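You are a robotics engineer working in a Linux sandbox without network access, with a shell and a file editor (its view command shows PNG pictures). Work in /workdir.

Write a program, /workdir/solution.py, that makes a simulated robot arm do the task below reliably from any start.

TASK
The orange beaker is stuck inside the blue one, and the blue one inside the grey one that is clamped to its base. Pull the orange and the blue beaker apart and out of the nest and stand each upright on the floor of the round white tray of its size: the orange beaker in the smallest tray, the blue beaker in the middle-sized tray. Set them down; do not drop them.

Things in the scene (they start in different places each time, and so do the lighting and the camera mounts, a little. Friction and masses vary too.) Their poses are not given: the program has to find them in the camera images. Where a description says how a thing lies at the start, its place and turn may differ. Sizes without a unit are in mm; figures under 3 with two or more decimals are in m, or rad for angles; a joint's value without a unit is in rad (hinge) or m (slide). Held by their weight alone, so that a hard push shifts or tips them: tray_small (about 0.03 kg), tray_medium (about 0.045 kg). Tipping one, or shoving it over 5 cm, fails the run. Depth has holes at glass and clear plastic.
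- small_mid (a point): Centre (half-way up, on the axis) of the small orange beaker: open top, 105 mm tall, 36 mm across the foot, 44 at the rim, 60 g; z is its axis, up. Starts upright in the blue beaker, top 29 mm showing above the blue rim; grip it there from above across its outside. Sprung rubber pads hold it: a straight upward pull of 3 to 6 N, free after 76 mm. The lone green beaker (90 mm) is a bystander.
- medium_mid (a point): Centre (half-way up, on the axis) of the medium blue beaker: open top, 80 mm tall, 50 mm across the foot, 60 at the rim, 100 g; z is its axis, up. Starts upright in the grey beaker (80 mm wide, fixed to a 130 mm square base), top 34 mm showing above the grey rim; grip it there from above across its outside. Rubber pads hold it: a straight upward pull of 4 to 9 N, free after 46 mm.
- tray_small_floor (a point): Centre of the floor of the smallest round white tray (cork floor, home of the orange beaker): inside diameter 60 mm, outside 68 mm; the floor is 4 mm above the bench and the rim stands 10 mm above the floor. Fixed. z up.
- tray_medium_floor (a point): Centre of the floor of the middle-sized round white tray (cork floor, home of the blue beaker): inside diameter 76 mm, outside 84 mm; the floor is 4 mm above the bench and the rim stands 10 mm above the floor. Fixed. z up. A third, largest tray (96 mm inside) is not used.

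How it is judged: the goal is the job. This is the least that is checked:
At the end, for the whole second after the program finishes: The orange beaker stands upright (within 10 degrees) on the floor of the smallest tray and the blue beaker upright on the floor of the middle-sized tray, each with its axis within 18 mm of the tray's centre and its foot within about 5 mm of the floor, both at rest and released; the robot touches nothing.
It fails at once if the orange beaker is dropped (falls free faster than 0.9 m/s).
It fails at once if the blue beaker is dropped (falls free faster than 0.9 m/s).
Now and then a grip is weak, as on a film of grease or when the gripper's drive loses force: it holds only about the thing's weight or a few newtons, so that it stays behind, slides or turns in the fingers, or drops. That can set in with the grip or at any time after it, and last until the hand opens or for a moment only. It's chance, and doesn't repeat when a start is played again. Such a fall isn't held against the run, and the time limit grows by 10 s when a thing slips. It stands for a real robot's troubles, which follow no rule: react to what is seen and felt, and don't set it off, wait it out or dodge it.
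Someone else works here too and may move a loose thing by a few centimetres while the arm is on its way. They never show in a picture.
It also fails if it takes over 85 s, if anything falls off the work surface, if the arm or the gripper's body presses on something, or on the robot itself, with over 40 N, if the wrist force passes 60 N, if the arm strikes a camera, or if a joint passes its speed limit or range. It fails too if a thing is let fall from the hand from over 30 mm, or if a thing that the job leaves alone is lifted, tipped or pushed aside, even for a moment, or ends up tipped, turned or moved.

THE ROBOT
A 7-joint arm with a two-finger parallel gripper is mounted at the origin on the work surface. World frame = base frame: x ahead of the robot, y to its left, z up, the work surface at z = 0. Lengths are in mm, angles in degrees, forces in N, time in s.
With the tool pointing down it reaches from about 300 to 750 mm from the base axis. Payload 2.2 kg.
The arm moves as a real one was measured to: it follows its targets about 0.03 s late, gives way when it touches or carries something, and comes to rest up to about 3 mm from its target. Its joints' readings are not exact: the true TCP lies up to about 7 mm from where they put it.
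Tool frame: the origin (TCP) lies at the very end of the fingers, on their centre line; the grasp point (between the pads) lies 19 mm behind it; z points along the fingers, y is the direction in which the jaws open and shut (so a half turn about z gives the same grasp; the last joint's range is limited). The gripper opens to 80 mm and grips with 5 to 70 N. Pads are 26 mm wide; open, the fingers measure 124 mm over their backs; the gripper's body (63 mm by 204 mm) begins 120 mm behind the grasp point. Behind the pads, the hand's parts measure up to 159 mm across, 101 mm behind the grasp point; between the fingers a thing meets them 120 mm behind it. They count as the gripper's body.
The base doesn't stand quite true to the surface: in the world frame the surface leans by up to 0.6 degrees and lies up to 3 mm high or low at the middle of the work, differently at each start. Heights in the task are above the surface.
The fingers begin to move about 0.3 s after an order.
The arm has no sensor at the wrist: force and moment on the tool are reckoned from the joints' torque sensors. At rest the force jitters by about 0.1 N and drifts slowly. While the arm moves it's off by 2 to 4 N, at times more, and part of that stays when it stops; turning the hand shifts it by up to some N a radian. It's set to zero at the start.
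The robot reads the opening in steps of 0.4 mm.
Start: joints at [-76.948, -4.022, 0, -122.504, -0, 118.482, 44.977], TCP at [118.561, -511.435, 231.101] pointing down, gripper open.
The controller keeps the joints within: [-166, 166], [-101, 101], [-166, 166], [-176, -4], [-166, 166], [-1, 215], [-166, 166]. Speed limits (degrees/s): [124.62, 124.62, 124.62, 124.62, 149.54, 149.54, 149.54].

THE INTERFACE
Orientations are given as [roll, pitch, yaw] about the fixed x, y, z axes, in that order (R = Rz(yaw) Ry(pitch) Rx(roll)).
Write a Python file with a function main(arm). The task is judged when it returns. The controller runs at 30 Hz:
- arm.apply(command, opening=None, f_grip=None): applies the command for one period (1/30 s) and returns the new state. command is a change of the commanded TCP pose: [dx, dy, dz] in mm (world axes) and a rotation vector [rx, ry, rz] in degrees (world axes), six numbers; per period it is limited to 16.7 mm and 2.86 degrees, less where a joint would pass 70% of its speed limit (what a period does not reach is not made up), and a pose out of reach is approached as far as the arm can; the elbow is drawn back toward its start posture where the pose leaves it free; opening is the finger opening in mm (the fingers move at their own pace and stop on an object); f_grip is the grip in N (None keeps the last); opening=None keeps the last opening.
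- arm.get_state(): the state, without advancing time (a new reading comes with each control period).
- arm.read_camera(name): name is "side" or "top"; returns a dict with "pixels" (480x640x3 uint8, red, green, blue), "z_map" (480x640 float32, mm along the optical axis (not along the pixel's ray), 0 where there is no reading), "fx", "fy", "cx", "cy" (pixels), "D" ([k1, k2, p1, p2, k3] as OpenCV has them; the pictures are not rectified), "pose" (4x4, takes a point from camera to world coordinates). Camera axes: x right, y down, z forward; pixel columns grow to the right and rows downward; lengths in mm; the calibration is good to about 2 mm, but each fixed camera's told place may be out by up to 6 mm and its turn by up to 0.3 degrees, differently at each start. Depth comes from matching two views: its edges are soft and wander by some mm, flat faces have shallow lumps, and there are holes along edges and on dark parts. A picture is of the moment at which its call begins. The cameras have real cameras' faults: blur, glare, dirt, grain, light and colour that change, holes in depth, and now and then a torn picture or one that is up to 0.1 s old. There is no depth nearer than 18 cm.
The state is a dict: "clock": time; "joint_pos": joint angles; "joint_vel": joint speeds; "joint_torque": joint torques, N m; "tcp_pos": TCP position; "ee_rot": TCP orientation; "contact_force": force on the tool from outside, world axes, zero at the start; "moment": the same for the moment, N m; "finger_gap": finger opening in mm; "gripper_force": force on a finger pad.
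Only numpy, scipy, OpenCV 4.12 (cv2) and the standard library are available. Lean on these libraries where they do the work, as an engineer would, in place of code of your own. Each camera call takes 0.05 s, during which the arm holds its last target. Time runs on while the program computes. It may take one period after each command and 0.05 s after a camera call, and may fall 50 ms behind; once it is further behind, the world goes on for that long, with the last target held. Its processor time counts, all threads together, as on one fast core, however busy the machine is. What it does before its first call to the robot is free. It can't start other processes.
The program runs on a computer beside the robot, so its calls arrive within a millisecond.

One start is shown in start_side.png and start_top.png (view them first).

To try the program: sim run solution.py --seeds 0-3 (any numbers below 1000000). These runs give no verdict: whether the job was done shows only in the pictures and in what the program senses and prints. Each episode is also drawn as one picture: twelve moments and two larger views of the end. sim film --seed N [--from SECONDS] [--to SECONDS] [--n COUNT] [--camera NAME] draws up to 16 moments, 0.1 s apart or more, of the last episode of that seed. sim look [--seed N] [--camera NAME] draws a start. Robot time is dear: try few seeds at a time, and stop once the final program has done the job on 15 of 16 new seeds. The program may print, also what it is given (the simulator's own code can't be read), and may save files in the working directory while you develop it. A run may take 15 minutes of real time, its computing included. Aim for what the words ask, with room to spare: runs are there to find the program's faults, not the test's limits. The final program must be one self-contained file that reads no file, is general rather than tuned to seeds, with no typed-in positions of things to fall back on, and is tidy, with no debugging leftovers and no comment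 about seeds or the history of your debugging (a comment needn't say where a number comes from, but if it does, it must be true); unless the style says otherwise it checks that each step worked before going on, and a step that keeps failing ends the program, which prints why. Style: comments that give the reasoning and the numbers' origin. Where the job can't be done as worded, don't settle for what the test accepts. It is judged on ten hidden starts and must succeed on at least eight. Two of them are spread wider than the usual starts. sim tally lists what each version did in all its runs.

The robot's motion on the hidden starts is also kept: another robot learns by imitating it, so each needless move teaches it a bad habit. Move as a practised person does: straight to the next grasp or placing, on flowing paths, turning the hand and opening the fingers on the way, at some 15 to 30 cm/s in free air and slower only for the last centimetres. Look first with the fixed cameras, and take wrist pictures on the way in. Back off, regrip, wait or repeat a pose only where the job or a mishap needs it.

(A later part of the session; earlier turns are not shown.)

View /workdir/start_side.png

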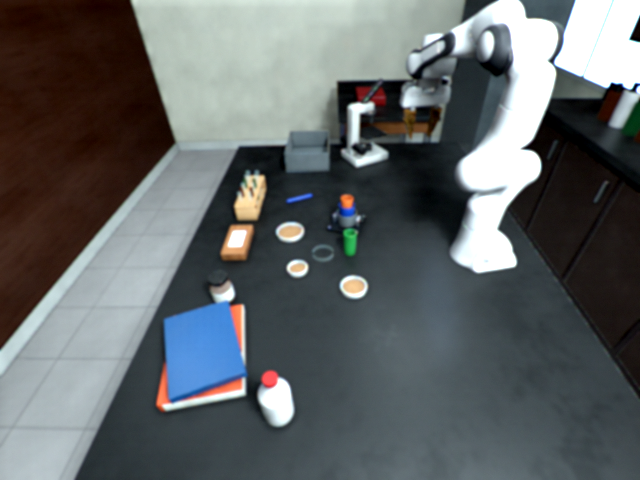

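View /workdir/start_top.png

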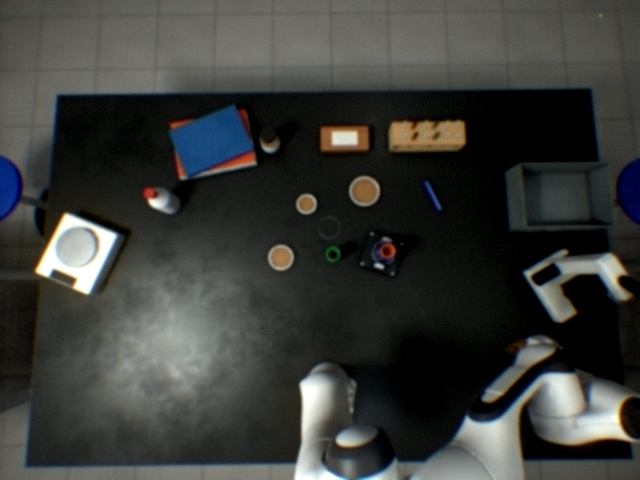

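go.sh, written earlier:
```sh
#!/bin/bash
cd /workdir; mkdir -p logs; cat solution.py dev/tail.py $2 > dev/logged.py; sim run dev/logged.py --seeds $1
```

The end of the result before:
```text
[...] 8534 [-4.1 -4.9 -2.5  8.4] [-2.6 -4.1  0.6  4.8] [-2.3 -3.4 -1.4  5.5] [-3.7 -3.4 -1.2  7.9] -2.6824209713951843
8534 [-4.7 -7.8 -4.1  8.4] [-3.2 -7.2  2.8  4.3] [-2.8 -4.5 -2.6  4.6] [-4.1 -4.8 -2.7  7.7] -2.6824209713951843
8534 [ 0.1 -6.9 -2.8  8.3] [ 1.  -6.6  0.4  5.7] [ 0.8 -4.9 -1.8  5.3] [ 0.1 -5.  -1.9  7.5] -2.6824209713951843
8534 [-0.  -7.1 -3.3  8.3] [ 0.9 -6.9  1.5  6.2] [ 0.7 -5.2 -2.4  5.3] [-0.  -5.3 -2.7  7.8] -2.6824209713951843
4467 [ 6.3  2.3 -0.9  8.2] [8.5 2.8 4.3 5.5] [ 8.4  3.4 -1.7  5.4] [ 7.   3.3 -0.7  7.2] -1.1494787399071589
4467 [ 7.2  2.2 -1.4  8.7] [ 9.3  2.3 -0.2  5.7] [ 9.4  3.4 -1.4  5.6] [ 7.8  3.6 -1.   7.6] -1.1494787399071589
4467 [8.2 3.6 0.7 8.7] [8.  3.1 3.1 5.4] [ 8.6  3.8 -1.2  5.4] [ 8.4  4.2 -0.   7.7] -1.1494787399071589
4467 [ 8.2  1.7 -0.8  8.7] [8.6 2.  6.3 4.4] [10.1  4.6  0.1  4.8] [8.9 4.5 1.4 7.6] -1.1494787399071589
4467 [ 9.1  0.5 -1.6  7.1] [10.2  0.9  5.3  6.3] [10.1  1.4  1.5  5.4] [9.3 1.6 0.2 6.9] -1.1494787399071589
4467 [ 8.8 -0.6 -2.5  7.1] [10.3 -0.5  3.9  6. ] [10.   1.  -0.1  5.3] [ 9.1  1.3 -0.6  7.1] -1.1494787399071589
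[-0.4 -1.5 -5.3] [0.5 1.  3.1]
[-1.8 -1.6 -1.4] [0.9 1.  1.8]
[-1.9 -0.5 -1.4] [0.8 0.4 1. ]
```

```bash
cd /workdir; python3 - <<'E'
import sys;sys.path.insert(0,'dev');from ed import edit
def between(a,b,new):
    s=open('solution.py').read();i=s.index(a);j=s.index(b,i);open('solution.py','w').write(s[:i]+new+s[j:])
edit(
('''    body = np.array([(x, y, z) for x in (-BODY[0], BODY[0]) for y in BODY[1] for z in (BODY[2], -200)], float)
''','''    body = np.array([(x, y, z) for x in (-21, 21) for y in (-100, 100) for z in (-140, -200)])
'''),
("BODY=[18,(-100,100),-142];CW=[1,1]\n",""),
("CW[0]*np","np"),
("CW[1]*(1.0 * inside - depth_zones(view, at + 1.5 * normals, uvz[:, 2])[0])","1.0 * inside - depth_zones(view, at + 1.5 * normals, uvz[:, 2])[0]"),
("            trust *= np.array(CW)[:, None]\n",""),
('''def projection_with_slopes(view, points, pos, rot):
    """Projected body points and their derivatives by the body's shift and turn."""
    arms = points @ rot.T
    uvz = view.project(arms + pos)
    by_shift = np.stack([view.project(arms + pos + e) - uvz for e in np.eye(3)], axis=2)
    return uvz, np.concatenate([by_shift, np.cross(arms[:, None], by_shift)], axis=2)
''','''def with_turn(arms, by_shift):
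    """Extend derivatives by a body's shift with those by its turn, for points at these arms."""
    return np.c_[by_shift, np.cross(arms, by_shift)]
'''),
('''            uvz, slopes = projection_with_slopes(view, points, pos, turned)
            outward = np.einsum("ni,nij->nj", normals, slopes[:, :2])
''','''            arms = points @ turned.T
            uvz = view.project(arms + pos)
            moves = [(view.project(arms + pos + e) - uvz)[:, :2] for e in np.eye(3)]
            outward = with_turn(arms, np.sum(normals * moves, axis=2).T)
'''),
('''            if len(read) > 10:
                uvz, slopes = projection_with_slopes(view, points, pos, turned)
                error = read - uvz[:, 2]
                near = abs(error) < 30
                if near.sum() > 10:
                    # Depth noise is about 3 mm, but neighbours share it, so each counts as 8 mm.
                    weight = near / 8 / (1 + ((error - np.median(error[near])) / 6) ** 2)
                    rows.append(weight[:, None] * np.c_[slopes[:, 2], np.zeros((len(error), 2))])
                    errors.append(weight * error)
''','''            arms, axis = points @ turned.T, np.tile(view.rot[:, 2], (len(read), 1))
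            error = read - (arms + pos - view.origin) @ view.rot[:, 2]
            near = abs(error) < 30
            if near.sum() > 10:
                # Depth noise is about 3 mm, but neighbours share it, so each counts as 8 mm.
                weight = near / 8 / (1 + ((error - np.median(error[near])) / 6) ** 2)
                rows.append(weight[:, None] * np.c_[with_turn(arms, axis), np.zeros((len(read), 2))])
                errors.append(weight * error)
'''),
("self.nest = self.find_nest(views, hand)","self.nest = self.find_nest(views)"),
("found.support > 0.55 and length(found.pos - old) < 70","found.support > 0.45 and length(found.pos - old) < 70"),
('''        """Upright on its tray's floor. The wall keeps it within 13 mm; 3 more for the measuring."""
        off = pose.pos - self.floor(beaker)
        return length(off[:2]) < 16 and abs(off[2]) < 7 and tilt_of(pose.rot[:, 2]) < 8
''','''        """Upright in its tray. The wall keeps it within 13 mm; 3 more are for the measuring."""
        return length(pose.pos - self.floor(beaker)) < 16 and tilt_of(pose.rot[:, 2]) < 8
'''),
('''        found = fit(views, beaker.tint, beaker_shape(beaker), self.floor(beaker), tilt=5, reach=12,
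                    flat=True)
''','''        found = self.fit_standing(views, beaker, self.floor(beaker))
'''),
("return found.support > 0.5 and self.is_home","return found.support > 0.45 and self.is_home"),
)
between("    def patches(self","    def outer_rim",'''    def raised(self, view, ceiling):
        """The pixels' world points, and which belong to things between bench and `ceiling`."""
        points, box = view.cloud(), np.ones((3, 3), np.uint8)
        height, valid = self.bench.height(points), view.depth > 0
        # Soft edges leave pixels floating between a near and a far surface.
        nearest = cv2.erode(np.where(valid, view.depth, np.float32(1e4)), box)
        floating = (cv2.dilate(view.depth, box) - view.depth > 25) & (view.depth - nearest > 25)
        arm = cv2.dilate(((height > ceiling) & valid).astype(np.uint8), box, iterations=3)
        # 22 mm is clear of the trays (14) with the depth's noise on top.
        return points, (height > 22) & valid & ~floating & (arm == 0)

    @staticmethod
    def patches(points, mask):
        """The points of each connected patch of a mask that lies about within the arm's reach."""
        count, labels, stats, _ = cv2.connectedComponentsWithStats(mask.astype(np.uint8))
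        found = [points[labels == i] for i in range(1, count) if stats[i, cv2.CC_STAT_AREA] >= 30]
        return [p for p in found if 230 < length(np.median(p[:, :2], axis=0)) < 800]

    def find_nest(self, views):
        """The foot of the orange beaker: the tall orange thing that best fits the nested pair."""
        for order in (views, views[::-1]):
            points, mask = self.raised(order[0], TALLEST)
            mask &= self.bench.height(points) > ORANGE.height - 20
            mask &= order[0].tinted(ORANGE.tint) > 8 + 0.2 * order[0].pixels[..., 0]
            best, best_score = None, 0.9
            for patch in self.patches(points, mask):
                rim = np.r_[np.median(patch[:, :2], axis=0), np.percentile(patch[:, 2], 95)]
                orange = fit(order, ORANGE.tint, beaker_shape(ORANGE, nested=True),
                             rim - ORANGE.height * UP, slack=20, reach=20)
                blue = fit(order, BLUE.tint, beaker_shape(BLUE, nested=True),
                           orange.pos + BLUE_SEAT, slack=1)
                score = orange.support + blue.support
                if score > best_score and 0 < self.bench.height(orange.pos) < 40:
                    best, best_score = orange.pos, score
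            if best is not None:
                return best
        raise Mishap("the nested beakers were not found")

''')
edit(('''        # Each beaker's seat in the nest; the blue rim lies `shows` below the orange one.
        rise = ORANGE.height - ORANGE.shows - BLUE.height
        self.seats = {ORANGE: self.nest, BLUE: self.nest + rise * UP}
''','''        self.seats = {ORANGE: self.nest, BLUE: self.nest + BLUE_SEAT}
'''),
("TRAY_SIZES, TRAY_FLOOR, TRAY_HEIGHT = (68, 84, 104), 4, 14\n",'''BLUE_SEAT = (ORANGE.height - ORANGE.shows - BLUE.height) * UP   # from orange foot to blue foot
TRAY_SIZES, TRAY_FLOOR, TRAY_HEIGHT = (68, 84, 104), 4, 14
TALLEST = 170       # the nest stands 125 high; within reach, whatever is higher than this is the arm
'''))
between("    def search(self","    def track_tray",'''    @staticmethod
    def fit_standing(views, beaker, foot):
        return fit(views, beaker.tint, beaker_shape(beaker), foot, slack=(15, 15, 0), reach=12)

    def search_nest(self, views, beaker, hand):
        """The beaker's pose if the pads still hold it, at whatever height it was left."""
        points, mask = self.raised(views[0], TALLEST + 45)
        p = points[mask]
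        p = p[(length(p[:, :2] - self.nest[:2]) < beaker.rim / 2 + 3) & ~in_hand_space(p, hand)]
        p = p[p[:, 2] > self.outer_rim(beaker) + 10]
        if len(p) < 25:
            return None
        foot = np.r_[self.nest[:2], np.percentile(p[:, 2], 95) + 4 - beaker.height]
        found = fit(views, beaker.tint, beaker_shape(beaker, nested=True), foot, slack=(3, 3, 15))
        if found.support > 0.5 and self.is_nested(beaker, found.pos):
            return Pose(found.pos, UPRIGHT)
        return None

    def fit_patch(self, views, beaker, patch):
        """The beaker pose that best explains a patch of points, tried from many directions."""
        shape = beaker_shape(beaker)

        def score(found):
            local = (patch - found.pos) @ found.rot
            outside = (local @ shape[0].faces[:, :3].T + shape[0].faces[:, 3]).max(axis=1)
            lowest = self.bench.height(shape[0].corners @ found.rot.T + found.pos).min()
            return found.support * np.mean(outside < 8) * (lowest > -10)

        # The patch is the near wall; the axis lies most of a radius behind it.
        middle = np.median(patch, axis=0)
        middle = middle + 0.3 * beaker.rim * unit(middle - views[0].origin)
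        longest = np.linalg.eigh(np.cov(patch.T))[1][:, -1]
        best = max((fit(views, beaker.tint, shape, middle - axis * beaker.height / 2,
                        stand_up(axis).T, slack=30, tilt=30, reach=15)
                    for axis in (UP, longest, -longest, *ring(1, 0, 8))), key=score)
        # Its two ends look much alike, so weigh the winner against its reverse.
        axis = best.rot[:, 2]
        reverse = fit(views, beaker.tint, shape, best.pos + beaker.height * axis, stand_up(-axis).T,
                      slack=30, tilt=30)
        if abs(axis[2]) > 0.9:
            # A beaker seldom rests just off upright or lands on its rim: standing wins a close call.
            centre = best.pos + beaker.height / 2 * axis
            standing = self.fit_standing(views, beaker, self.bench.under(centre) + TRAY_FLOOR * UP)
            if score(standing) > 0.8 * score(best):
                return standing, score(standing)
        best = max(best, reverse, key=score)
        return best, score(best)

    def search(self, views, beaker, hand):
        """Where a lost beaker is, be it in the nest, standing, lying or leaning; None if unseen.

        Outside the nest it is the thing that rises above the known skyline, whatever the light.
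        """
        nested = self.search_nest(views, beaker, hand)
        if nested:
            return nested
        known = cv2.dilate(self.skyline_without(beaker), np.ones((3, 3), np.uint8))
        for order in (views, views[::-1]):
            points, mask = self.raised(order[0], TALLEST)
            p = points[mask]
            mask[mask] = (self.bench.height(p) > known[self.cells(p)] + 12) & ~in_hand_space(p, hand)
            for patch in sorted(self.patches(points, mask), key=len, reverse=True)[:3]:
                found, score = self.fit_patch(order, beaker, patch)
                if score > 0.45:
                    return Pose(found.pos, found.rot)
        return None

''')
between("        box = np.ones((3, 3), np.uint8)\n        for view in views","            p = p[length(p[:, :2] - hand",'''        for view in views:
            points, mask = self.raised(view, TALLEST)
            p = points[mask]
''')
between("    def measure_grasp","    # ---- the steps",'''    def measure_offset(self, view):
        pos, rot = self.hand.pose
        front = np.copysign(1, (view.origin - pos) @ rot[:, 0])
        found = fit([view], FINGER_TINT, hand_shapes(self.hand.gap, front), pos + self.offset, rot,
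                    reach=20)
        return found.pos - pos if found.support > 0.45 else self.offset

    def measure_grasp(self, view, beaker):
        """The hand's offset and the beaker's foot; what is hidden keeps its last value."""
        foot, rot = self.scene.beakers[beaker]
        nested = self.scene.is_nested(beaker, foot)
        found = fit([view], beaker.tint, beaker_shape(beaker, nested), foot, rot,
                    slack=2 if nested else 20, reach=0 if nested else 35)
        return self.measure_offset(view), found.pos if found.support > 0.55 else foot

    def measure_placing(self, view, beaker):
        """The hand's offset, and the beaker's foot and rim in the tool frame, for it may have slid
        or turned. The tray is followed too, and returned so that it must also hold still."""
        offset, held, (pos, rot) = self.measure_offset(view), self.held, self.hand.pose
        shape, turned = beaker_shape(beaker), rot @ held.rot
        found = fit([view], beaker.tint, shape, pos + offset + rot @ held.pos, turned, tilt=15, reach=20)
        # Soft depth fakes up to 5 degrees of lean; so little is no sign of a turn.
        if degrees_between(turned, found.rot) < 7:
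            found = fit([view], beaker.tint, shape, found.pos, turned, tilt=1)
        if found.support > 0.45:
            held = in_frame(found, Pose(pos + offset, rot))
        return (offset, held.pos, held.pos + beaker.height * held.rot[:, 2],
                self.scene.track_tray([view], beaker.tray))

''')
edit(('''    def in_tool_frame(self, pose, hand):
        return Pose((pose.pos - self.offset - hand.pos) @ hand.rot, hand.rot.T @ pose.rot)

''',''),
("def ring(radius",'''def in_frame(pose, frame):
    return Pose((pose.pos - frame.pos) @ frame.rot, frame.rot.T @ pose.rot)


def ring(radius'''),
('''        pose = self.scene.beakers[beaker]
        for goal''','''        foot, rot = self.scene.beakers[beaker]
        for goal'''),
('''            if found and (tilt_of(pose.rot[:, 2]) < 20 or self.plan_carry(
                    beaker, self.in_tool_frame(pose, goal), found[0][-1], found[1][-2])):
                return goal, found
''','''            if not found:
                continue
            (poses, track), held = found, in_frame(Pose(foot - self.offset, rot), goal)
            if tilt_of(rot[:, 2]) < 20 or self.plan_carry(beaker, held, poses[-1], track[-2]):
                return goal, found
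'''),
("        self.held = self.in_tool_frame(scene.beakers[beaker], hand.pose)\n",'''        # The flat pads bring the beaker's axis into the plane half-way between them.
        foot, rot = in_frame(scene.beakers[beaker], self.seen_hand())
        self.held = Pose(foot * [1, 0, 1], stand_up(unit(rot[:, 2] * [1, 0, 1])).T)
'''),
('''            _, foot, rim = self.sight(goal, gate, lambda view: self.measure_placing(view, beaker))
''','''            self.offset, foot, rim, _ = self.sight(goal, gate, lambda v: self.measure_placing(v, beaker))
'''),
('''        last = None
        for _ in range(8):
''','''        results = []
        for _ in range(7):
'''),
('''            this = np.array(measure(self.side_view()))
            if last is not None and length(this - last).max() < 5:
                return (this + last) / 2
            last = this
            hand.step(2)
        raise Mishap("the side pictures keep disagreeing")
''','''            results.append(np.array(measure(self.side_view())))
            if len(results) > 1 and length(results[-1] - results[-2]).max() < 5:
                return np.mean(results[-2:], axis=0)
            hand.step(2)
        return np.median(results, axis=0)
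'''),
("Agreement weeds out torn and late pictures. They start once the corner is rounded.","Agreement weeds out torn and late pictures; failing that, the median of seven serves.\n        The pictures start once the corner into the descent is rounded."),
)
between("    def place(self","        self.held, hand.opening = None, WIDE_OPEN\n        hand.rise_to",'''    def place(self, beaker):
        for attempt in range(ATTEMPTS):
            try:
                goal = self.carry(beaker)
                # Felt high again after a fresh aim, it is the height that is off; the look tells.
                if not self.set_down(beaker, goal) and attempt == 0:
                    raise Mishap("it touched down too high")
                return self.release(beaker)
            except Mishap as mishap:
                if not self.hand.held_gap:
                    raise
                self.report(beaker, mishap)
        raise Failure(f"the {beaker.name} beaker, still in the hand, cannot be set down")

    def report(self, beaker, mishap):
        print(f"{self.hand.state['clock']:.1f} s, {beaker.name} beaker: {mishap}.")

    def recover(self, beaker):
        """Open, get clear and find where the beaker has got to; True if that is its tray."""
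        hand, scene = self.hand, self.scene
''')
edit(('''                print(f"{beaker.name} beaker, {self.hand.state['clock']:.1f} s: {mishap}")
''','''                self.report(beaker, mishap)
'''),
('''        self.aim(goal, gate, (7, CLOSE_SPEED)''','''        floor = self.scene.floor(beaker)
        self.scene.beakers[beaker] = Pose(floor, UPRIGHT)
        self.exit_z = floor[2] - self.offset[2] + beaker.height + 2 * GATE
        self.aim(goal, gate, (7, CLOSE_SPEED)'''))
E
sed -i 's/on_bench=True,reach=10/flat=True,reach=10/; s/on_bench=True,reach=15/slack=(15,15,0),reach=15/' dev/check.py
sed -i "s/(1,-1,0):'orange'/(1,-1,0):'orange',(1,-.35,-.65):'orange'/" dev/rep.py
cat > dev/t6.py <<'E'
# replay: survey on every logged start, and the held / standing fits
import sys,glob,pickle,time;sys.path.insert(0,'.');sys.path.insert(0,'dev')
import solution as S
from solution import *
from rep import load
cv2.setNumThreads(1);np.set_printoptions(precision=1,suppress=True,linewidth=220)
f0=S.fit;LOG=[]
def f(*a,**k):
    r=f0(*a,**k);LOG.append((a[1],r));return r
S.fit=f
def pose(st):return Pose(st['tcp_pos'],Rotation.from_euler('xyz',st['ee_rot'],degrees=True).as_matrix())
for n in sorted(glob.glob('logs/*.pkl')):
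    L=load(n[:-4]);P=L['pics'];LOG.clear();t=time.process_time()
    sc=Scene(P[0][2],P[1][2],pose(P[0][1]));print(n,'%.2f'%(time.process_time()-t),sc.nest,'%.1f'%sc.bench.height(sc.nest),[round(float(r.support),2) for ti,r in LOG if ti!=TRAY_TINT])
    done=set()
    for k,t,ti,nv,p,r,c in L['fits']:
        if t<4.5 or ti in(TRAY_TINT,FINGER_TINT) or nv>1 or k in done:continue
        done.add(k);b=BLUE if ti==BLUE_TINT else ORANGE;st=P[k-1][1]
        if length(p[:2]-sc.nest[:2])<20: r2=f0([View('side',P[k-1][2])],b.tint,beaker_shape(b,True),p,slack=2);w='nest'
        elif st['finger_gap']>b.rim+3: r2=sc.fit_standing([View('side',P[k-1][2])],b,p);w='stand'
        else: r2=f0([View('side',P[k-1][2])],b.tint,beaker_shape(b),p,tilt=15,reach=20);w='held'
        print('   ',k-1,b.name,w,r2.pos-p,np.degrees(r2.rot[:2,2]),'%.2f'%r2.support,'  old',r[0]-p,'%.2f'%r[2])
E
OMP_NUM_THREADS=1 python3 dev/t6.py
```

```text
logs/r_1799225511819830908.pkl 0.23 [615.6 150.3  22.8] 19.9 [0.36, 0.23, 0.9, 0.71]
    6 orange held [ 4.3  2.  -0.5] [-1.7  0.9] 0.66   old [ 3.3 -0.8 -1.7] 0.75
    7 orange held [ 4.2  1.9 -1. ] [-1.7 -0. ] 0.65   old [ 3.9 -0.2 -2. ] 0.74
    8 orange stand [-1.8  1.2  0. ] [-0.  0.] 0.69   old [ 1.1  2.1 -0. ] 0.80
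    9 blue nest [ 1.1  0.9 -2.5] [0. 0.] 0.90   old [ 1.1  0.7 -1.7] 0.87
    10 blue nest [ 0.6  1.1 -2.4] [0. 0.] 0.85   old [ 0.5  1.  -2. ] 0.84
    13 blue held [1.2 1.8 1.7] [-5.7 -3.8] 0.89   old [2.  0.2 2.1] 0.79
    14 blue held [ 0.8 -1.5  2.2] [-4.4  3.1] 0.87   old [ 1.3 -0.6  3.1] 0.84
    15 blue stand [-1.2  1.5  0. ] [ 0. -0.] 0.72   old [-0. -7.  0.] 0.77
logs/r_1799225513794312990.pkl 0.14 [692.3  93.   12.9] 13.9 [0.85, 0.65]
    6 orange held [ 0.   0.9 -2.3] [-1.2  3.5] 0.82   old [-0.5  4.5 -0.3] 0.76
    7 orange held [-1.6  3.9 -1.9] [0.6 1.7] 0.86   old [-1.1  4.  -1.1] 0.83
    8 orange held [ 0.8 -5.6 -2.7] [-0.9  3.2] 0.81   old [ 1.  -4.5 -2.4] 0.81
    9 orange held [-0.  -3.3 -2.5] [0.6 0.3] 0.79   old [ 0.3 -2.9 -2.1] 0.78
    10 orange stand [-0.4 -2.2  0. ] [-0.  0.] 0.84   old [ 1.4 -3.6  0. ] 0.88
    11 blue nest [-0.3 -1.1 -2.6] [-0. -0.] 0.93   old [ 0.1 -1.1 -2.2] 0.90
    12 blue nest [ 0.  -0.2 -2.3] [-0. -0.] 0.93   old [ 0.2 -0.5 -1.5] 0.89
    15 blue held [-0.   2.3 -0.5] [-3.7 -1.4] 0.83   old [-0.9  2.5  0.5] 0.77
    16 blue held [ 1.1  1.2 -0.1] [-4.8 -0.7] 0.85   old [0.4 0.9 1.1] 0.79
    17 blue stand [-0.8 -3.4  0. ] [-0. -0.] 0.70   old [  1.4 -12.9   0. ] 0.73
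logs/r_1799225514180085366.pkl 0.13 [709.8 -76.    9.8] 16.6 [0.85, 0.72]
    6 orange held [-6.4  0.9  0.9] [ 0.5 -1.7] 0.83   old [-4.8  0.6  1.6] 0.76
    7 orange held [-5.7 -2.2 -0.4] [0.2 0.9] 0.85   old [-4.7 -7.1 -1.8] 0.71
    8 orange held [-6.5 -9.7 -0.5] [1.3 8. ] 0.84   old [-5.3 -8.  -0.8] 0.80
    9 orange held [-6.8 -3.1  1.1] [1.2 3.9] 0.86   old [-6.3 -4.8  0.7] 0.82
    10 orange stand [ 1.6 -2.5  0. ] [0. 0.] 0.70   old [-0.1 -5.7  0. ] 0.76
    11 blue nest [-0.4  1.1 -2.1] [-0.  0.] 0.92   old [-0.6  0.9 -1.8] 0.89
    12 blue nest [-0.7  1.  -2.2] [-0.  0.] 0.92   old [-0.7  0.8 -1.7] 0.90
    15 blue held [2.9 6.3 1.6] [-1.2 -0.8] 0.86   old [3.2 6.6 2.1] 0.81
    16 blue held [3.4 6.8 2. ] [-1.4 -1.3] 0.82   old [3.3 7.7 3.3] 0.81
    17 blue stand [ 0.  -2.4  0. ] [0. 0.] 0.86   old [ 0.  -5.2  0. ] 0.85
logs/r_1799225542349395445.pkl 0.13 [553.6 172.9  16.2] 18.7 [0.86, 0.64]
    10 orange held [-2.7  0.2  0.7] [ 1.  -0.6] 0.84   old [-3.  -1.5  1.5] 0.81
    11 orange held [-2.6  4.9  3. ] [ 0.6 -3. ] 0.79   old [-3.7  1.4  2.7] 0.79
    12 orange stand [ 0.7  1.2 -0. ] [-0.  0.] 0.77   old [ 1.5  0.3 -0. ] 0.80
    13 blue nest [0.9 0.6 0.2] [0. 0.] 0.85   old [0.6 0.5 1.2] 0.72
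    14 blue nest [1.3 1.1 0.4] [0. 0.] 0.81   old [0.7 0.9 1.3] 0.76
    23 blue nest [ 0.1  1.6 -0.4] [0. 0.] 0.85   old [0.1 1.4 0.3] 0.77
    24 blue nest [-0.6  1.9  0.2] [-0.  0.] 0.80   old [-0.4  2.2 -0.1] 0.77
    27 blue held [ -3.7   0.2 -13.7] [3.8 0.9] 0.83   old [ -4.7  -0.6 -12.3] 0.59
    28 blue held [ -2.5  -3.3 -11.8] [1.1 5.6] 0.80   old [ -2.2  -6.  -12.6] 0.70
    29 blue held [ -3.2  -1.2 -11.4] [2.8 3.4] 0.78   old [ -4.1   0.1 -11. ] 0.66
    30 blue held [ -1.9  -2.1 -14.1] [0.6 2.9] 0.80   old [ -2.2  -2.1 -13.2] 0.65
    31 blue stand [2.  0.1 0. ] [-0. -0.] 0.67   old [ 2.1 -1.6  0. ] 0.58
logs/r_1799225555971528598.pkl 0.12 [572.9  71.8  11.3] 9.4 [0.91, 0.55]
    6 orange held [-2.  -0.5 -2.5] [2.4 1.2] 0.80   old [32.1  9.2  6.6] 0.36
    7 orange held [-2.4  4.6 -0.5] [2. 0.] 0.78   old [-1.4  2.2 -5.6] 0.65
    8 orange stand [ 1.2 -2.2  0. ] [-0.  0.] 0.60   old [  4.3 -20.3   0. ] 0.72
    17 orange stand [-0.3 13.5 -0. ] [-0.  0.] 0.79   old [0.7 0.1 0.1] 0.85
    18 orange stand [-0.5 12.5 -0. ] [-0.  0.] 0.75   old [ 0.6 -3.1 -1.8] 0.85
    21 orange held [-3.1 13.8 -6.3] [  3.3 -11.1] 0.87   old [29.   5.  -1.2] 0.35
    22 orange held [-2.7 15.6 -6.5] [  1.6 -12.4] 0.86   old [27.2  4.3 -2.7] 0.39
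    23 orange held [-3.2 12.9 -7. ] [  3.2 -11.3] 0.82   old [31.5 -3.3 23.4] 0.40
    24 orange held [-3.9 14.7 -5. ] [  3.3 -11.8] 0.74   old [30.6 -1.7  0.7] 0.32
    25 orange held [-3.2 17.  -6.1] [  2.7 -14.3] 0.86   old [29.4  4.  -0.8] 0.31
    26 orange held [-2.7  9.8 -7.2] [ 2.1 -7. ] 0.86   old [27.4  4.7 -4. ] 0.33
    27 orange held [-3.6 12.  -6.8] [ 2.7 -8.9] 0.83   old [ 23.7  10.1 -15.8] 0.49
    28 orange held [-2.5 13.6 -6.3] [  2.5 -11.9] 0.85   old [27.6  2.1  0.8] 0.39
logs/r_1799225562566982575.pkl 0.12 [543.4  89.5  23.3] 18.2 [0.9, 0.57]
    10 orange held [-1.3 -2.7  2.1] [0.4 1.4] 0.85   old [-2.3 -2.9  3.6] 0.80
    11 orange held [-0.3 -2.1  2.3] [0.1 1.1] 0.87   old [-1.1 -1.4  3.2] 0.89
    12 orange stand [-1.7 -1.2 -0. ] [0. 0.] 0.64   old [-5.4  0.2 -0. ] 0.64
    13 blue nest [-0.2  3.3  2.1] [-0.  0.] 0.40   old [0.3 3.8 2.6] 0.22
    14 blue nest [0.7 1.  0.2] [0. 0.] 0.31   old [-0.8  0.8  0.5] 0.15
    17 blue held [-6.1  0.2 -5. ] [0.3 5.4] 0.66   old [-5.   0.5 -5.3] 0.48
    18 blue held [-5.   2.6 -5. ] [-0.2  1.1] 0.81   old [-3.5  2.8 -2. ] 0.49
    19 blue stand [-6.4 -0.2 -0. ] [ 0. -0.] 0.56   old [-3.7 -4.9  0. ] 0.40
```

```bash
cd /workdir; cat > dev/t7.py <<'E'
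import sys,glob,pickle,time;sys.path.insert(0,'.');sys.path.insert(0,'dev')
import solution as S
from solution import *
from rep import load
from show import sheet
cv2.setNumThreads(1);np.set_printoptions(precision=1,suppress=True,linewidth=220)
def pose(st):return Pose(st['tcp_pos'],Rotation.from_euler('xyz',st['ee_rot'],degrees=True).as_matrix())
T=[]
for n in sorted(glob.glob('logs/*.pkl')):
    L=load(n[:-4]);P=L['pics']
    sc=Scene(P[0][2],P[1][2],pose(P[0][1]));V=[View('side',P[1][2]),View('top',P[0][2],sc.top_shift)]
    b=sc.bench.under(sc.nest);o=[]
    for vs,ti in ((V,ORANGE_TINT),(V[:1],ORANGE_TINT),(V[1:],ORANGE_TINT),(V,(1,-1,0)),(V,(1,-.7,-.3)),(V[:1],(1,-1,0))):
        r=fit(vs,ti,beaker_shape(ORANGE,True),b+19*UP,slack=20);o.append(r.pos-b)
    print(sc.nest-b,*o)
    for v in V:
        uv=v.project(ring(22,105)+sc.nest)[:,:2];u0,v0=(uv.mean(0)-20).astype(int)
        im=cv2.resize(v.pixels[v0:v0+40,u0:u0+40,::-1],None,fx=7,fy=7,interpolation=cv2.INTER_CUBIC)
        cv2.polylines(im,[((uv-[u0,v0]+.5)*7).astype(np.int32)],True,(255,255,0));T.append(im)
sheet(T,6)
E
OMP_NUM_THREADS=1 python3 dev/t7.py
```

View /workdir/pics/a.png

```text
[ 0.   0.  19.9] [-0.2 -0.2 20.4] [ 0.3  1.7 19. ] [ 0.5 -1.1 17.8] [-0.2  0.2 19.2] [-0.2  0.1 19.8] [ 0.4  1.6 18.8]
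[ 0.   0.  13.9] [-0.3  0.4 17.8] [-0.4 -0.8 17.6] [ 0.5  0.9 18.8] [-0.   0.4 15.3] [-0.1  0.4 15.2] [-0.4 -0.9 17.5]
[ 0.   0.  16.6] [-0.2 -0.5 18.6] [-0.1  2.5 17.2] [ 1.3 -3.  13.1] [-0.1 -0.5 17.8] [-0.  -0.5 18.1] [-0.1  2.3 16.6]
[ 0.   0.  18.7] [-0.   0.  18.9] [-0.4  2.  17.4] [ 0.4 -2.  18.1] [-0.   0.3 17.8] [-0.2  0.1 18.7] [-0.3  2.1 16.2]
[0.  0.  9.4] [-1.  -0.5 15.9] [-0.3  0.1 14.7] [-1.5 -0.7 20.6] [-0.1  0.4 12.6] [-0.4 -0.1 14. ] [ 0.2  1.3 12.8]
[ 0.   0.  18.2] [-0.   0.  18.5] [-0.5  2.8 18.1] [-0.8 -1.9 20.6] [ 0.   0.4 18.3] [-0.1  0.2 18.1] [-0.4  2.9 17.8]
```

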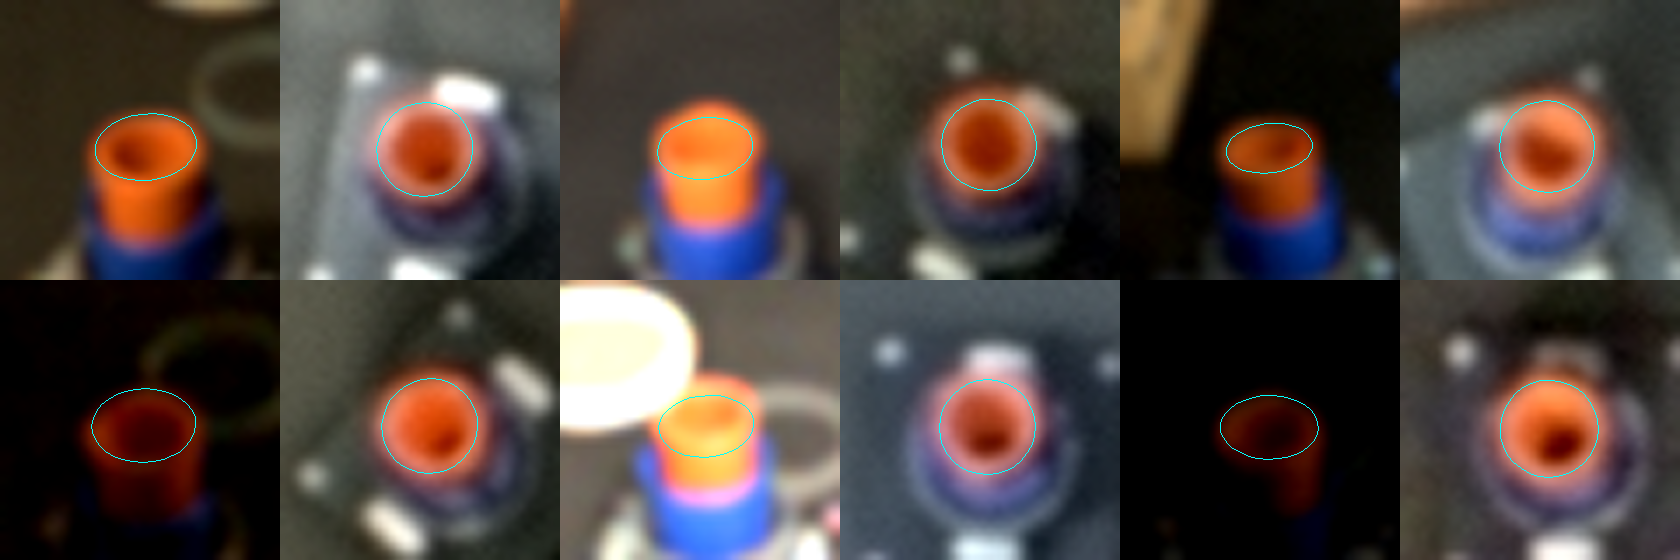

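```bash
cd /workdir; python3 - <<'E'
import sys;sys.path.insert(0,'dev');from ed import edit
edit(
("np.radians([tilt] * 3), 0.5, 0.5]","np.radians(tilt) * np.ones(3),\n                   [0.7] * 2 * len(views)]"),
("spin, fat = np.zeros(3), np.zeros(2)","spin, fat = np.zeros(3), np.zeros(2 * len(views))"),
("        for view, image in zip(views, images):\n","        for i, (view, image) in enumerate(zip(views, images)):\n"),
("found -= fat[:, None]","found -= fat[2 * i:2 * i + 2, None]"),
("np.eye(2)[[kind] * len(points)]","np.eye(len(fat))[[2 * i + kind] * len(arms)]"),
('''                rows.append(weight[:, None] * np.c_[with_turn(arms, axis), np.zeros((len(read), 2))])
''','''                rows.append(weight[:, None] * np.pad(with_turn(arms, axis), [(0, 0), (0, len(fat))]))
'''),
('''    `slack` (mm, in all or per axis) and `tilt` (degrees) say how far off the guess may be, `reach`
    how far to search in the first view beforehand. A `flat` thing lies on the bench and is too low
    to show in depth. Blur fattens a thing and depth holes thin it: those are two more unknowns.
''','''    `slack` (mm) and `tilt` (degrees), in all or per axis, say how far off the guess may be, and
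    `reach` how far to search in the first view beforehand. A `flat` thing lies on the bench and is
    too low to show in depth. Glare fattens a thing and depth holes thin it: two more unknowns a view.
'''),
('''                rim = np.r_[np.median(patch[:, :2], axis=0), np.percentile(patch[:, 2], 95)]
                orange = fit(order, ORANGE.tint, beaker_shape(ORANGE, nested=True),
                             rim - ORANGE.height * UP, slack=20, reach=20)
''','''                seat = self.bench.under(np.median(patch, axis=0)) + SEAT_HEIGHT * UP
                orange = fit(order, ORANGE.tint, beaker_shape(ORANGE, nested=True), seat,
                             slack=(20, 20, 0), reach=20)
'''),
('''                if score > best_score and 0 < self.bench.height(orange.pos) < 40:''','''                if score > best_score:'''),
("BLUE_SEAT = (","SEAT_HEIGHT = 19    # the nest holds the orange foot this high; fitted in good light, true to 1.5\nBLUE_SEAT = ("),
("slack=2 if nested else 20","slack=(2, 2, 1) if nested else 20"),
('''        # Soft depth fakes up to 5 degrees of lean; so little is no sign of a turn.
        if degrees_between(turned, found.rot) < 7:
            found = fit([view], beaker.tint, shape, found.pos, turned, tilt=1)
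''','''        # Soft depth fakes up to 8 degrees of lean toward the camera, which looks along y.
        if abs(turn_between(turned, found.rot)[0]) < np.radians(8):
            found = fit([view], beaker.tint, shape, found.pos, turned, tilt=(1, 15, 0))
'''),
('''        # Under 6 degrees a tilt is as likely to be noise, and the beaker settles by itself.
        level = stand_up(axis) @ start.rot if tilt_of(axis) > 6 else start.rot''','''        level = stand_up(axis) @ start.rot if tilt_of(axis) > HARMLESS_TILT else start.rot'''),
("            if length(aimed.pos - goal.pos) < 16 and tilt_of(goal.rot @ self.held.rot[:, 2]) < 7:","            lean = tilt_of(goal.rot @ self.held.rot[:, 2])\n            if length(aimed.pos - goal.pos) < 16 and lean <= HARMLESS_TILT:"),
("ATTEMPTS = 4\n","HARMLESS_TILT = 8   # degrees; a beaker let go at this lean settles (the orange one tips at about 19)\nATTEMPTS = 4\n"),
)
E
OMP_NUM_THREADS=1 python3 dev/t6.py | grep pkl
cat > dev/drop.py <<'E'

# test only: let go once, part-way through a carry
_D=dict(n=0,t=None,done=False,last=None)
def _inject(st,c,o,f):
    want=DROP_WHICH
    if not _D['done'] and o==want and np.hypot(c[0],c[1])>DROP_SPEED and st['gripper_force']>20:
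        _D['done']=True;_D['t']=st['clock'];print('letting go at',st['clock'])
    if _D['t'] and st['clock']<_D['t']+.2: o=st['finger_gap']+8
    return c,o,f
E
(cat dev/drop.py; echo "DROP_WHICH=21;DROP_SPEED=1.5") > dev/d1.py; mkdir -p old; mv logs/* old/; dev/go.sh 5 dev/d1.py
```

```text
logs/r_1799225511819830908.pkl 0.23 [616.  150.6  21.9] 19.0 [0.22, 0.21, 0.91, 0.75]
logs/r_1799225513794312990.pkl 0.13 [691.7  93.6  18.1] 19.1 [0.9, 0.64]
logs/r_1799225514180085366.pkl 0.13 [709.9 -75.8  12.2] 19.0 [0.84, 0.69]
logs/r_1799225542349395445.pkl 0.14 [553.5 173.4  16.5] 19.0 [0.87, 0.64]
logs/r_1799225555971528598.pkl 0.11 [572.2  70.9  20.9] 19.0 [0.91, 0.64]
logs/r_1799225562566982575.pkl 0.11 [543.4  89.9  24.1] 19.0 [0.86, 0.56]
seed 5: ran (36.78 s, 2.55 s of it while the program computed)
  peaks (forces smoothed over 0.04 s; joint_speed as a share of its limit): {'wrist_N': 8.65, 'joint_speed': 0.52}
  printed:
    letting go at 5.75
    6.5 s, orange beaker: the beaker slipped out of the fingers.
    12.1 s, orange beaker: the beaker slipped out of the fingers.
    16.3 s, orange beaker: the beaker slipped out of the fingers.
    Done: both beakers are seen standing in their trays.
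    logs/r_1799226005389858057 end 35.4833
seed 5 drawn, picture: /workdir/pics/film_18_5.png
1 run
```

```bash
cd /workdir; python3 dev/rep.py logs/r_1799226005389858057 | grep -v ' x2 ' | cut -c1-170; sim film --seed 5 --from 6 --to 28 --n 16
```

View /workdir/pics/film_18_5.png

```text
logs/r_1799226005389858057
0.21      #1 tray x1 [ 524.2 -288.9   -6.5] moved [ 2.2 -0.9  0. ] tilt [-0. -0.] sup 0.95
0.21      #1 tray x1 [482.7 272.   -1.3] moved [-0.3  2.   0. ] tilt [-0.  0.] sup 0.94
0.21      #1 tray x1 [ 652.7 -121.2   -4.8] moved [ 1.7 -1.2  0. ] tilt [ 0. -0.] sup 0.95
0.21      #1 tray x1 [ 526.4 -285.2   -2. ] moved [2.2 3.7 0. ] tilt [-0.  0.] sup 0.96
0.21      #1 tray x1 [481.8 270.3   3.8] moved [-0.9 -1.7  0. ] tilt [-0.  0.] sup 0.86
0.26      #1 tray x1 [ 652.8 -118.4   -0.1] moved [0.1 2.8 0. ] tilt [-0. -0.] sup 0.91
0.26 pick in 
3.43      #2 orange x1 [572.4  72.   20.7] moved [ 0.3  1.1 -0.1] tilt [0. 0.] sup 0.91
3.43      #2 fingers x1 [571.3  65.1 161.4] moved [ 0.8 -5.1  2. ] tilt [0.2 0.2] sup 0.61
3.55      #3 orange x1 [572.9  71.6  20.4] moved [ 0.8  0.7 -0.4] tilt [0. 0.] sup 0.92
3.55      #3 fingers x1 [572.7  66.2 155.5] moved [ 1.1 -5.1  1.9] tilt [-0.1  0.1] sup 0.62
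3.55 sight out [[  1.   -3.7   4.3] [572.7  71.8  20.6]]
4.55      #5 tray x1 [ 495.7 -309.2   -2. ] moved [-28.6 -23.1   0. ] tilt [0. 0.] sup 0.30
4.55      #5 tray x1 [ 524.6 -286.4   -2. ] moved [ 0.3 -0.3  0. ] tilt [ 0. -0.] sup 0.94
4.92 grip out (40.596000000000004, 35.00000588006287, array([ 1.3, -0.9,  1. ]), array([ 1. , -3.7,  4.3]))
4.92 carry in 
6.45 recover in 
7.18 search out (array([495.5, -45.1,  18.8]), array([-1. , -0.2,  0. ]))
7.43      #9 tray x1 [ 526.  -285.3   -2. ] moved [1.4 1.2 0. ] tilt [-0.  0.] sup 0.94
7.43      #9 tray x1 [ 507.6 -342.8   -2. ] moved [-17.  -56.3   0. ] tilt [-0. -0.] sup 0.19
7.43 search out (array([495.6, -44.9,  19.5]), array([-1. , -0.2,  0. ]))
7.43 pick in 
10.08      #10 orange x1 [521.3 -40.7  18.1] moved [25.7  4.2 -1.4] tilt [-56.2 -11.2] sup 0.50
10.08      #10 fingers x1 [434.  -59.3  74.9] moved [ 0.8 -1.  -4.3] tilt [39.3  8.1] sup 0.72
10.20      #11 orange x1 [524.3 -38.4  19.7] moved [28.7  6.5  0.2] tilt [-56.2 -11.2] sup 0.53
10.20      #11 fingers x1 [433.1 -57.   69.6] moved [ 1.   0.1 -3.3] tilt [39.5  8. ] sup 0.72
10.20 sight out [[  1.9  -4.2   0.5] [495.6 -44.9  19.5]]
11.07      #13 tray x1 [ 526.6 -285.1   -2. ] moved [0.6 0.1 0. ] tilt [-0.  0.] sup 0.95
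11.07      #13 tray x1 [ 524.  -286.6   -2. ] moved [-2.  -1.4  0. ] tilt [ 0. -0.] sup 0.97
11.50 grip out (37.014, 34.841992456429125, array([ 0.2, -2.9,  0.2]), array([ 1.9, -4.2,  0.5]))
11.50 carry in 
12.07 recover in 
12.86 search out (array([494. , -46.3,  18.4]), array([-1. , -0.1,  0. ]))
13.11      #17 tray x1 [ 526.6 -285.5   -2. ] moved [2.6 1.2 0. ] tilt [-0.  0.] sup 0.94
13.11      #17 tray x1 [ 524.3 -286.3   -2. ] moved [0.4 0.3 0. ] tilt [-0. -0.] sup 0.96
13.11 search out (array([494. , -43.8,  19.8]), array([-1. , -0.2, -0. ]))
13.11 pick in 
14.27      #18 orange x1 [494.8 -45.2  21. ] moved [ 0.8 -1.4  1.2] tilt [-56.5  -9.6] sup 0.83
14.27      #18 fingers x1 [430.3 -55.   77.2] moved [ 0.2  0.2 -0.2] tilt [39.8  7. ] sup 0.73
14.38      #19 orange x1 [495.  -47.1  19.7] moved [ 1.  -3.3 -0.1] tilt [-56.5  -9.6] sup 0.82
14.38      #19 fingers x1 [430.6 -54.3  72.2] moved [-0.2  1.1  1.5] tilt [39.9  6.9] sup 0.70
14.38 sight out [[  1.9  -3.5   1.1] [494.9 -46.1  20.3]]
15.32      #21 tray x1 [ 526.8 -285.4   -2. ] moved [2.4 0.9 0. ] tilt [-0.  0.] sup 0.95
15.32      #21 tray x1 [ 524.3 -286.2   -2. ] moved [-0.   0.2  0. ] tilt [-0. -0.] sup 0.96
15.75 grip out (33.83, 37.47543829961433, array([-1.1, -2.5,  0.3]), array([ 1.9, -3.5,  1.1]))
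15.75 carry in 
16.34 recover in 
17.12 search out (array([493.9, -42.6,  18.6]), array([-1. , -0.2,  0. ]))
17.32      #25 tray x1 [ 526.3 -285.4   -2. ] moved [2.  0.7 0. ] tilt [-0.  0.] sup 0.94
17.32      #25 tray x1 [ 524.4 -286.1   -2. ] moved [0.1 0.1 0. ] tilt [-0. -0.] sup 0.95
17.32 search out (array([493.2, -44.4,  19.7]), array([-1. , -0.1, -0. ]))
17.38 pick in 
18.46      #26 orange x1 [494.6 -46.5  20.1] moved [ 1.4 -2.1  0.4] tilt [-56.7  -8.5] sup 0.80
18.46      #26 fingers x1 [428.9 -54.4  78.5] moved [ 0.2 -0.1 -0.5] tilt [39.8  6.2] sup 0.70
18.57      #27 orange x1 [494.7 -46.4  20.3] moved [ 1.5 -1.9  0.6] tilt [-56.7  -8.5] sup 0.89
18.57      #27 fingers x1 [428.7 -55.1  71.3] moved [-0.9  0.1  0.8] tilt [39.9  6.1] sup 0.71
18.57 sight out [[  1.6  -3.5   1.3] [494.6 -46.5  20.2]]
19.47      #29 tray x1 [ 526.8 -285.6   -2. ] moved [2.4 0.5 0. ] tilt [-0.  0.] sup 0.94
19.47      #29 tray x1 [ 524.3 -286.2   -2. ] moved [-0.1 -0.1  0. ] tilt [-0. -0.] sup 0.96
19.94 grip out (33.83, 36.976356379448916, array([ 1.3, -3.6,  1.9]), array([ 1.6, -3.5,  1.3]))
19.94 carry in 
24.66      #30 fingers x1 [ 533.3 -292.8   97.7] moved [ 14.3  -8.5 -15.1] tilt [ 37.8 -14.8] sup 0.36
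24.66      #30 orange x1 [ 525.  -278.6   55.7] moved [2.6 6.4 6.6] tilt [-0.6 -3.3] sup 0.87
24.66      #30 orange x1 [ 525.3 -280.3   55.6] moved [ 0.3 -1.7 -0.2] tilt [-1.  -0.8] sup 0.87
24.66      #30 tray x1 [ 526.3 -284.2   -2. ] moved [2. 2. 0.] tilt [-0. -0.] sup 0.96
24.77      #31 fingers x1 [ 532.3 -292.2   92.1] moved [ 12.8  -7.3 -14.2] tilt [ 37.8 -14.8] sup 0.41
24.77      #31 orange x1 [ 525.  -282.3   50. ] moved [2.  3.8 7.4] tilt [-0.8  2.9] sup 0.88
24.77      #31 orange x1 [ 524.6 -280.    50.2] moved [-0.4  2.4  0.2] tilt [0.  0.1] sup 0.86
24.77      #31 tray x1 [ 526.  -282.6   -1.9] moved [-0.3  1.6  0. ] tilt [-0. -0.] sup 0.89
24.77 sight out [[   1.6   -3.5    1.3] [ -37.7   -5.9   42.6] [  36.3   -5.6  -31.9] [ 526.1 -283.4   -1.9]]
25.64 set_down out (array([ 1. , -0.9,  3.8]), np.True_)
25.64 release in 
26.22      #32 tray x1 [ 526.7 -281.7   -1.9] moved [0.7 0.9 0. ] tilt [-0. -0.] sup 0.87
26.22      #32 orange x1 [ 527.1 -286.3    2.1] moved [ 0.4 -4.7  0. ] tilt [0. 0.] sup 0.64
26.23 pick in 
29.49      #33 blue x1 [574.1  70.4  15.6] moved [ 2.  -0.5 -1.2] tilt [ 0. -0.] sup 0.91
29.49      #33 fingers x1 [571.3  70.7 132.6] moved [ 0.2 -0.3  7.3] tilt [0.3 0.3] sup 0.67
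29.61      #34 blue x1 [574.   71.4  16. ] moved [ 1.8  0.5 -0.9] tilt [0. 0.] sup 0.89
29.61      #34 fingers x1 [571.1  71.5 124.8] moved [0.2 0.  5.2] tilt [-0.2  0.1] sup 0.64
29.61 sight out [[  1.7  -3.6   7.5] [574.1  70.9  15.8]]
30.71      #36 tray x1 [481.9 270.1   3.9] moved [-0.9 -4.6  0. ] tilt [-0. -0.] sup 0.88
30.71      #36 tray x1 [482.3 274.5   3.9] moved [-0.5 -0.2  0. ] tilt [0. 0.] sup 0.83
30.94 grip out (54.526, 34.99991629146223, array([ 3.1, -5.3, -0.5]), array([ 1.7, -3.6,  7.5]))
30.94 carry in 
32.96      #37 fingers x1 [481.  268.3 106.4] moved [ 0.9 -0.2 -2.7] tilt [-0.3  0.1] sup 0.67
32.96      #37 blue x1 [482.  273.8  59.5] moved [1.2 5.  7.3] tilt [-0.2 -4.2] sup 0.88
32.96      #37 blue x1 [482.  271.3  58.7] moved [ 0.1 -2.5 -0.8] tilt [-0.3 -0.9] sup 0.86
32.96      #37 tray x1 [481.6 270.6   3.8] moved [-0.3  0.5  0. ] tilt [-0. -0.] sup 0.87
33.07      #38 fingers x1 [481.  269.5  98.8] moved [ 1.3 -0.4 -3.7] tilt [-0.3  0.1] sup 0.63
33.07      #38 blue x1 [481.3 273.8  50.9] moved [0.6 3.8 6.4] tilt [ 0.3 -2.8] sup 0.83
33.07      #38 blue x1 [481.2 272.2  50.9] moved [-0.1 -1.6 -0.1] tilt [ 0.5 -0.5] sup 0.83
33.07      #38 tray x1 [481.5 271.1   3.8] moved [-0.1  0.4  0. ] tilt [-0. -0.] sup 0.86
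33.08 sight out [[  2.8  -3.9   4.3] [  2.7   0.8  47.8] [  1.9   0.6 -32.2] [481.5 270.9   3.8]]
33.81 set_down out (array([-1. , -1. ,  2.8]), np.True_)
33.81 release in 
34.32      #39 tray x1 [482.3 271.2   3.8] moved [0.8 0.1 0. ] tilt [-0.  0.] sup 0.78
34.32      #39 blue x1 [480.  268.2   7.8] moved [-2.3 -3.1  0. ] tilt [0. 0.] sup 0.63
35.32      #41 tray x1 [ 580.8 -231.6   -1.9] moved [54.1 50.  -0. ] tilt [ 0. -0.] sup 0.30
35.32      #41 tray x1 [ 524.3 -286.1   -1.9] moved [-2.4 -4.4  0. ] tilt [-0. -0.] sup 0.79
35.32      #41 tray x1 [481.8 271.4   3.8] moved [-0.5  0.2  0. ] tilt [ 0. -0.] sup 0.77
35.32      #41 tray x1 [484.2 273.6   3.8] moved [1.9 2.4 0. ] tilt [ 0. -0.] sup 0.96
picture: /workdir/pics/part_0_5.png
```

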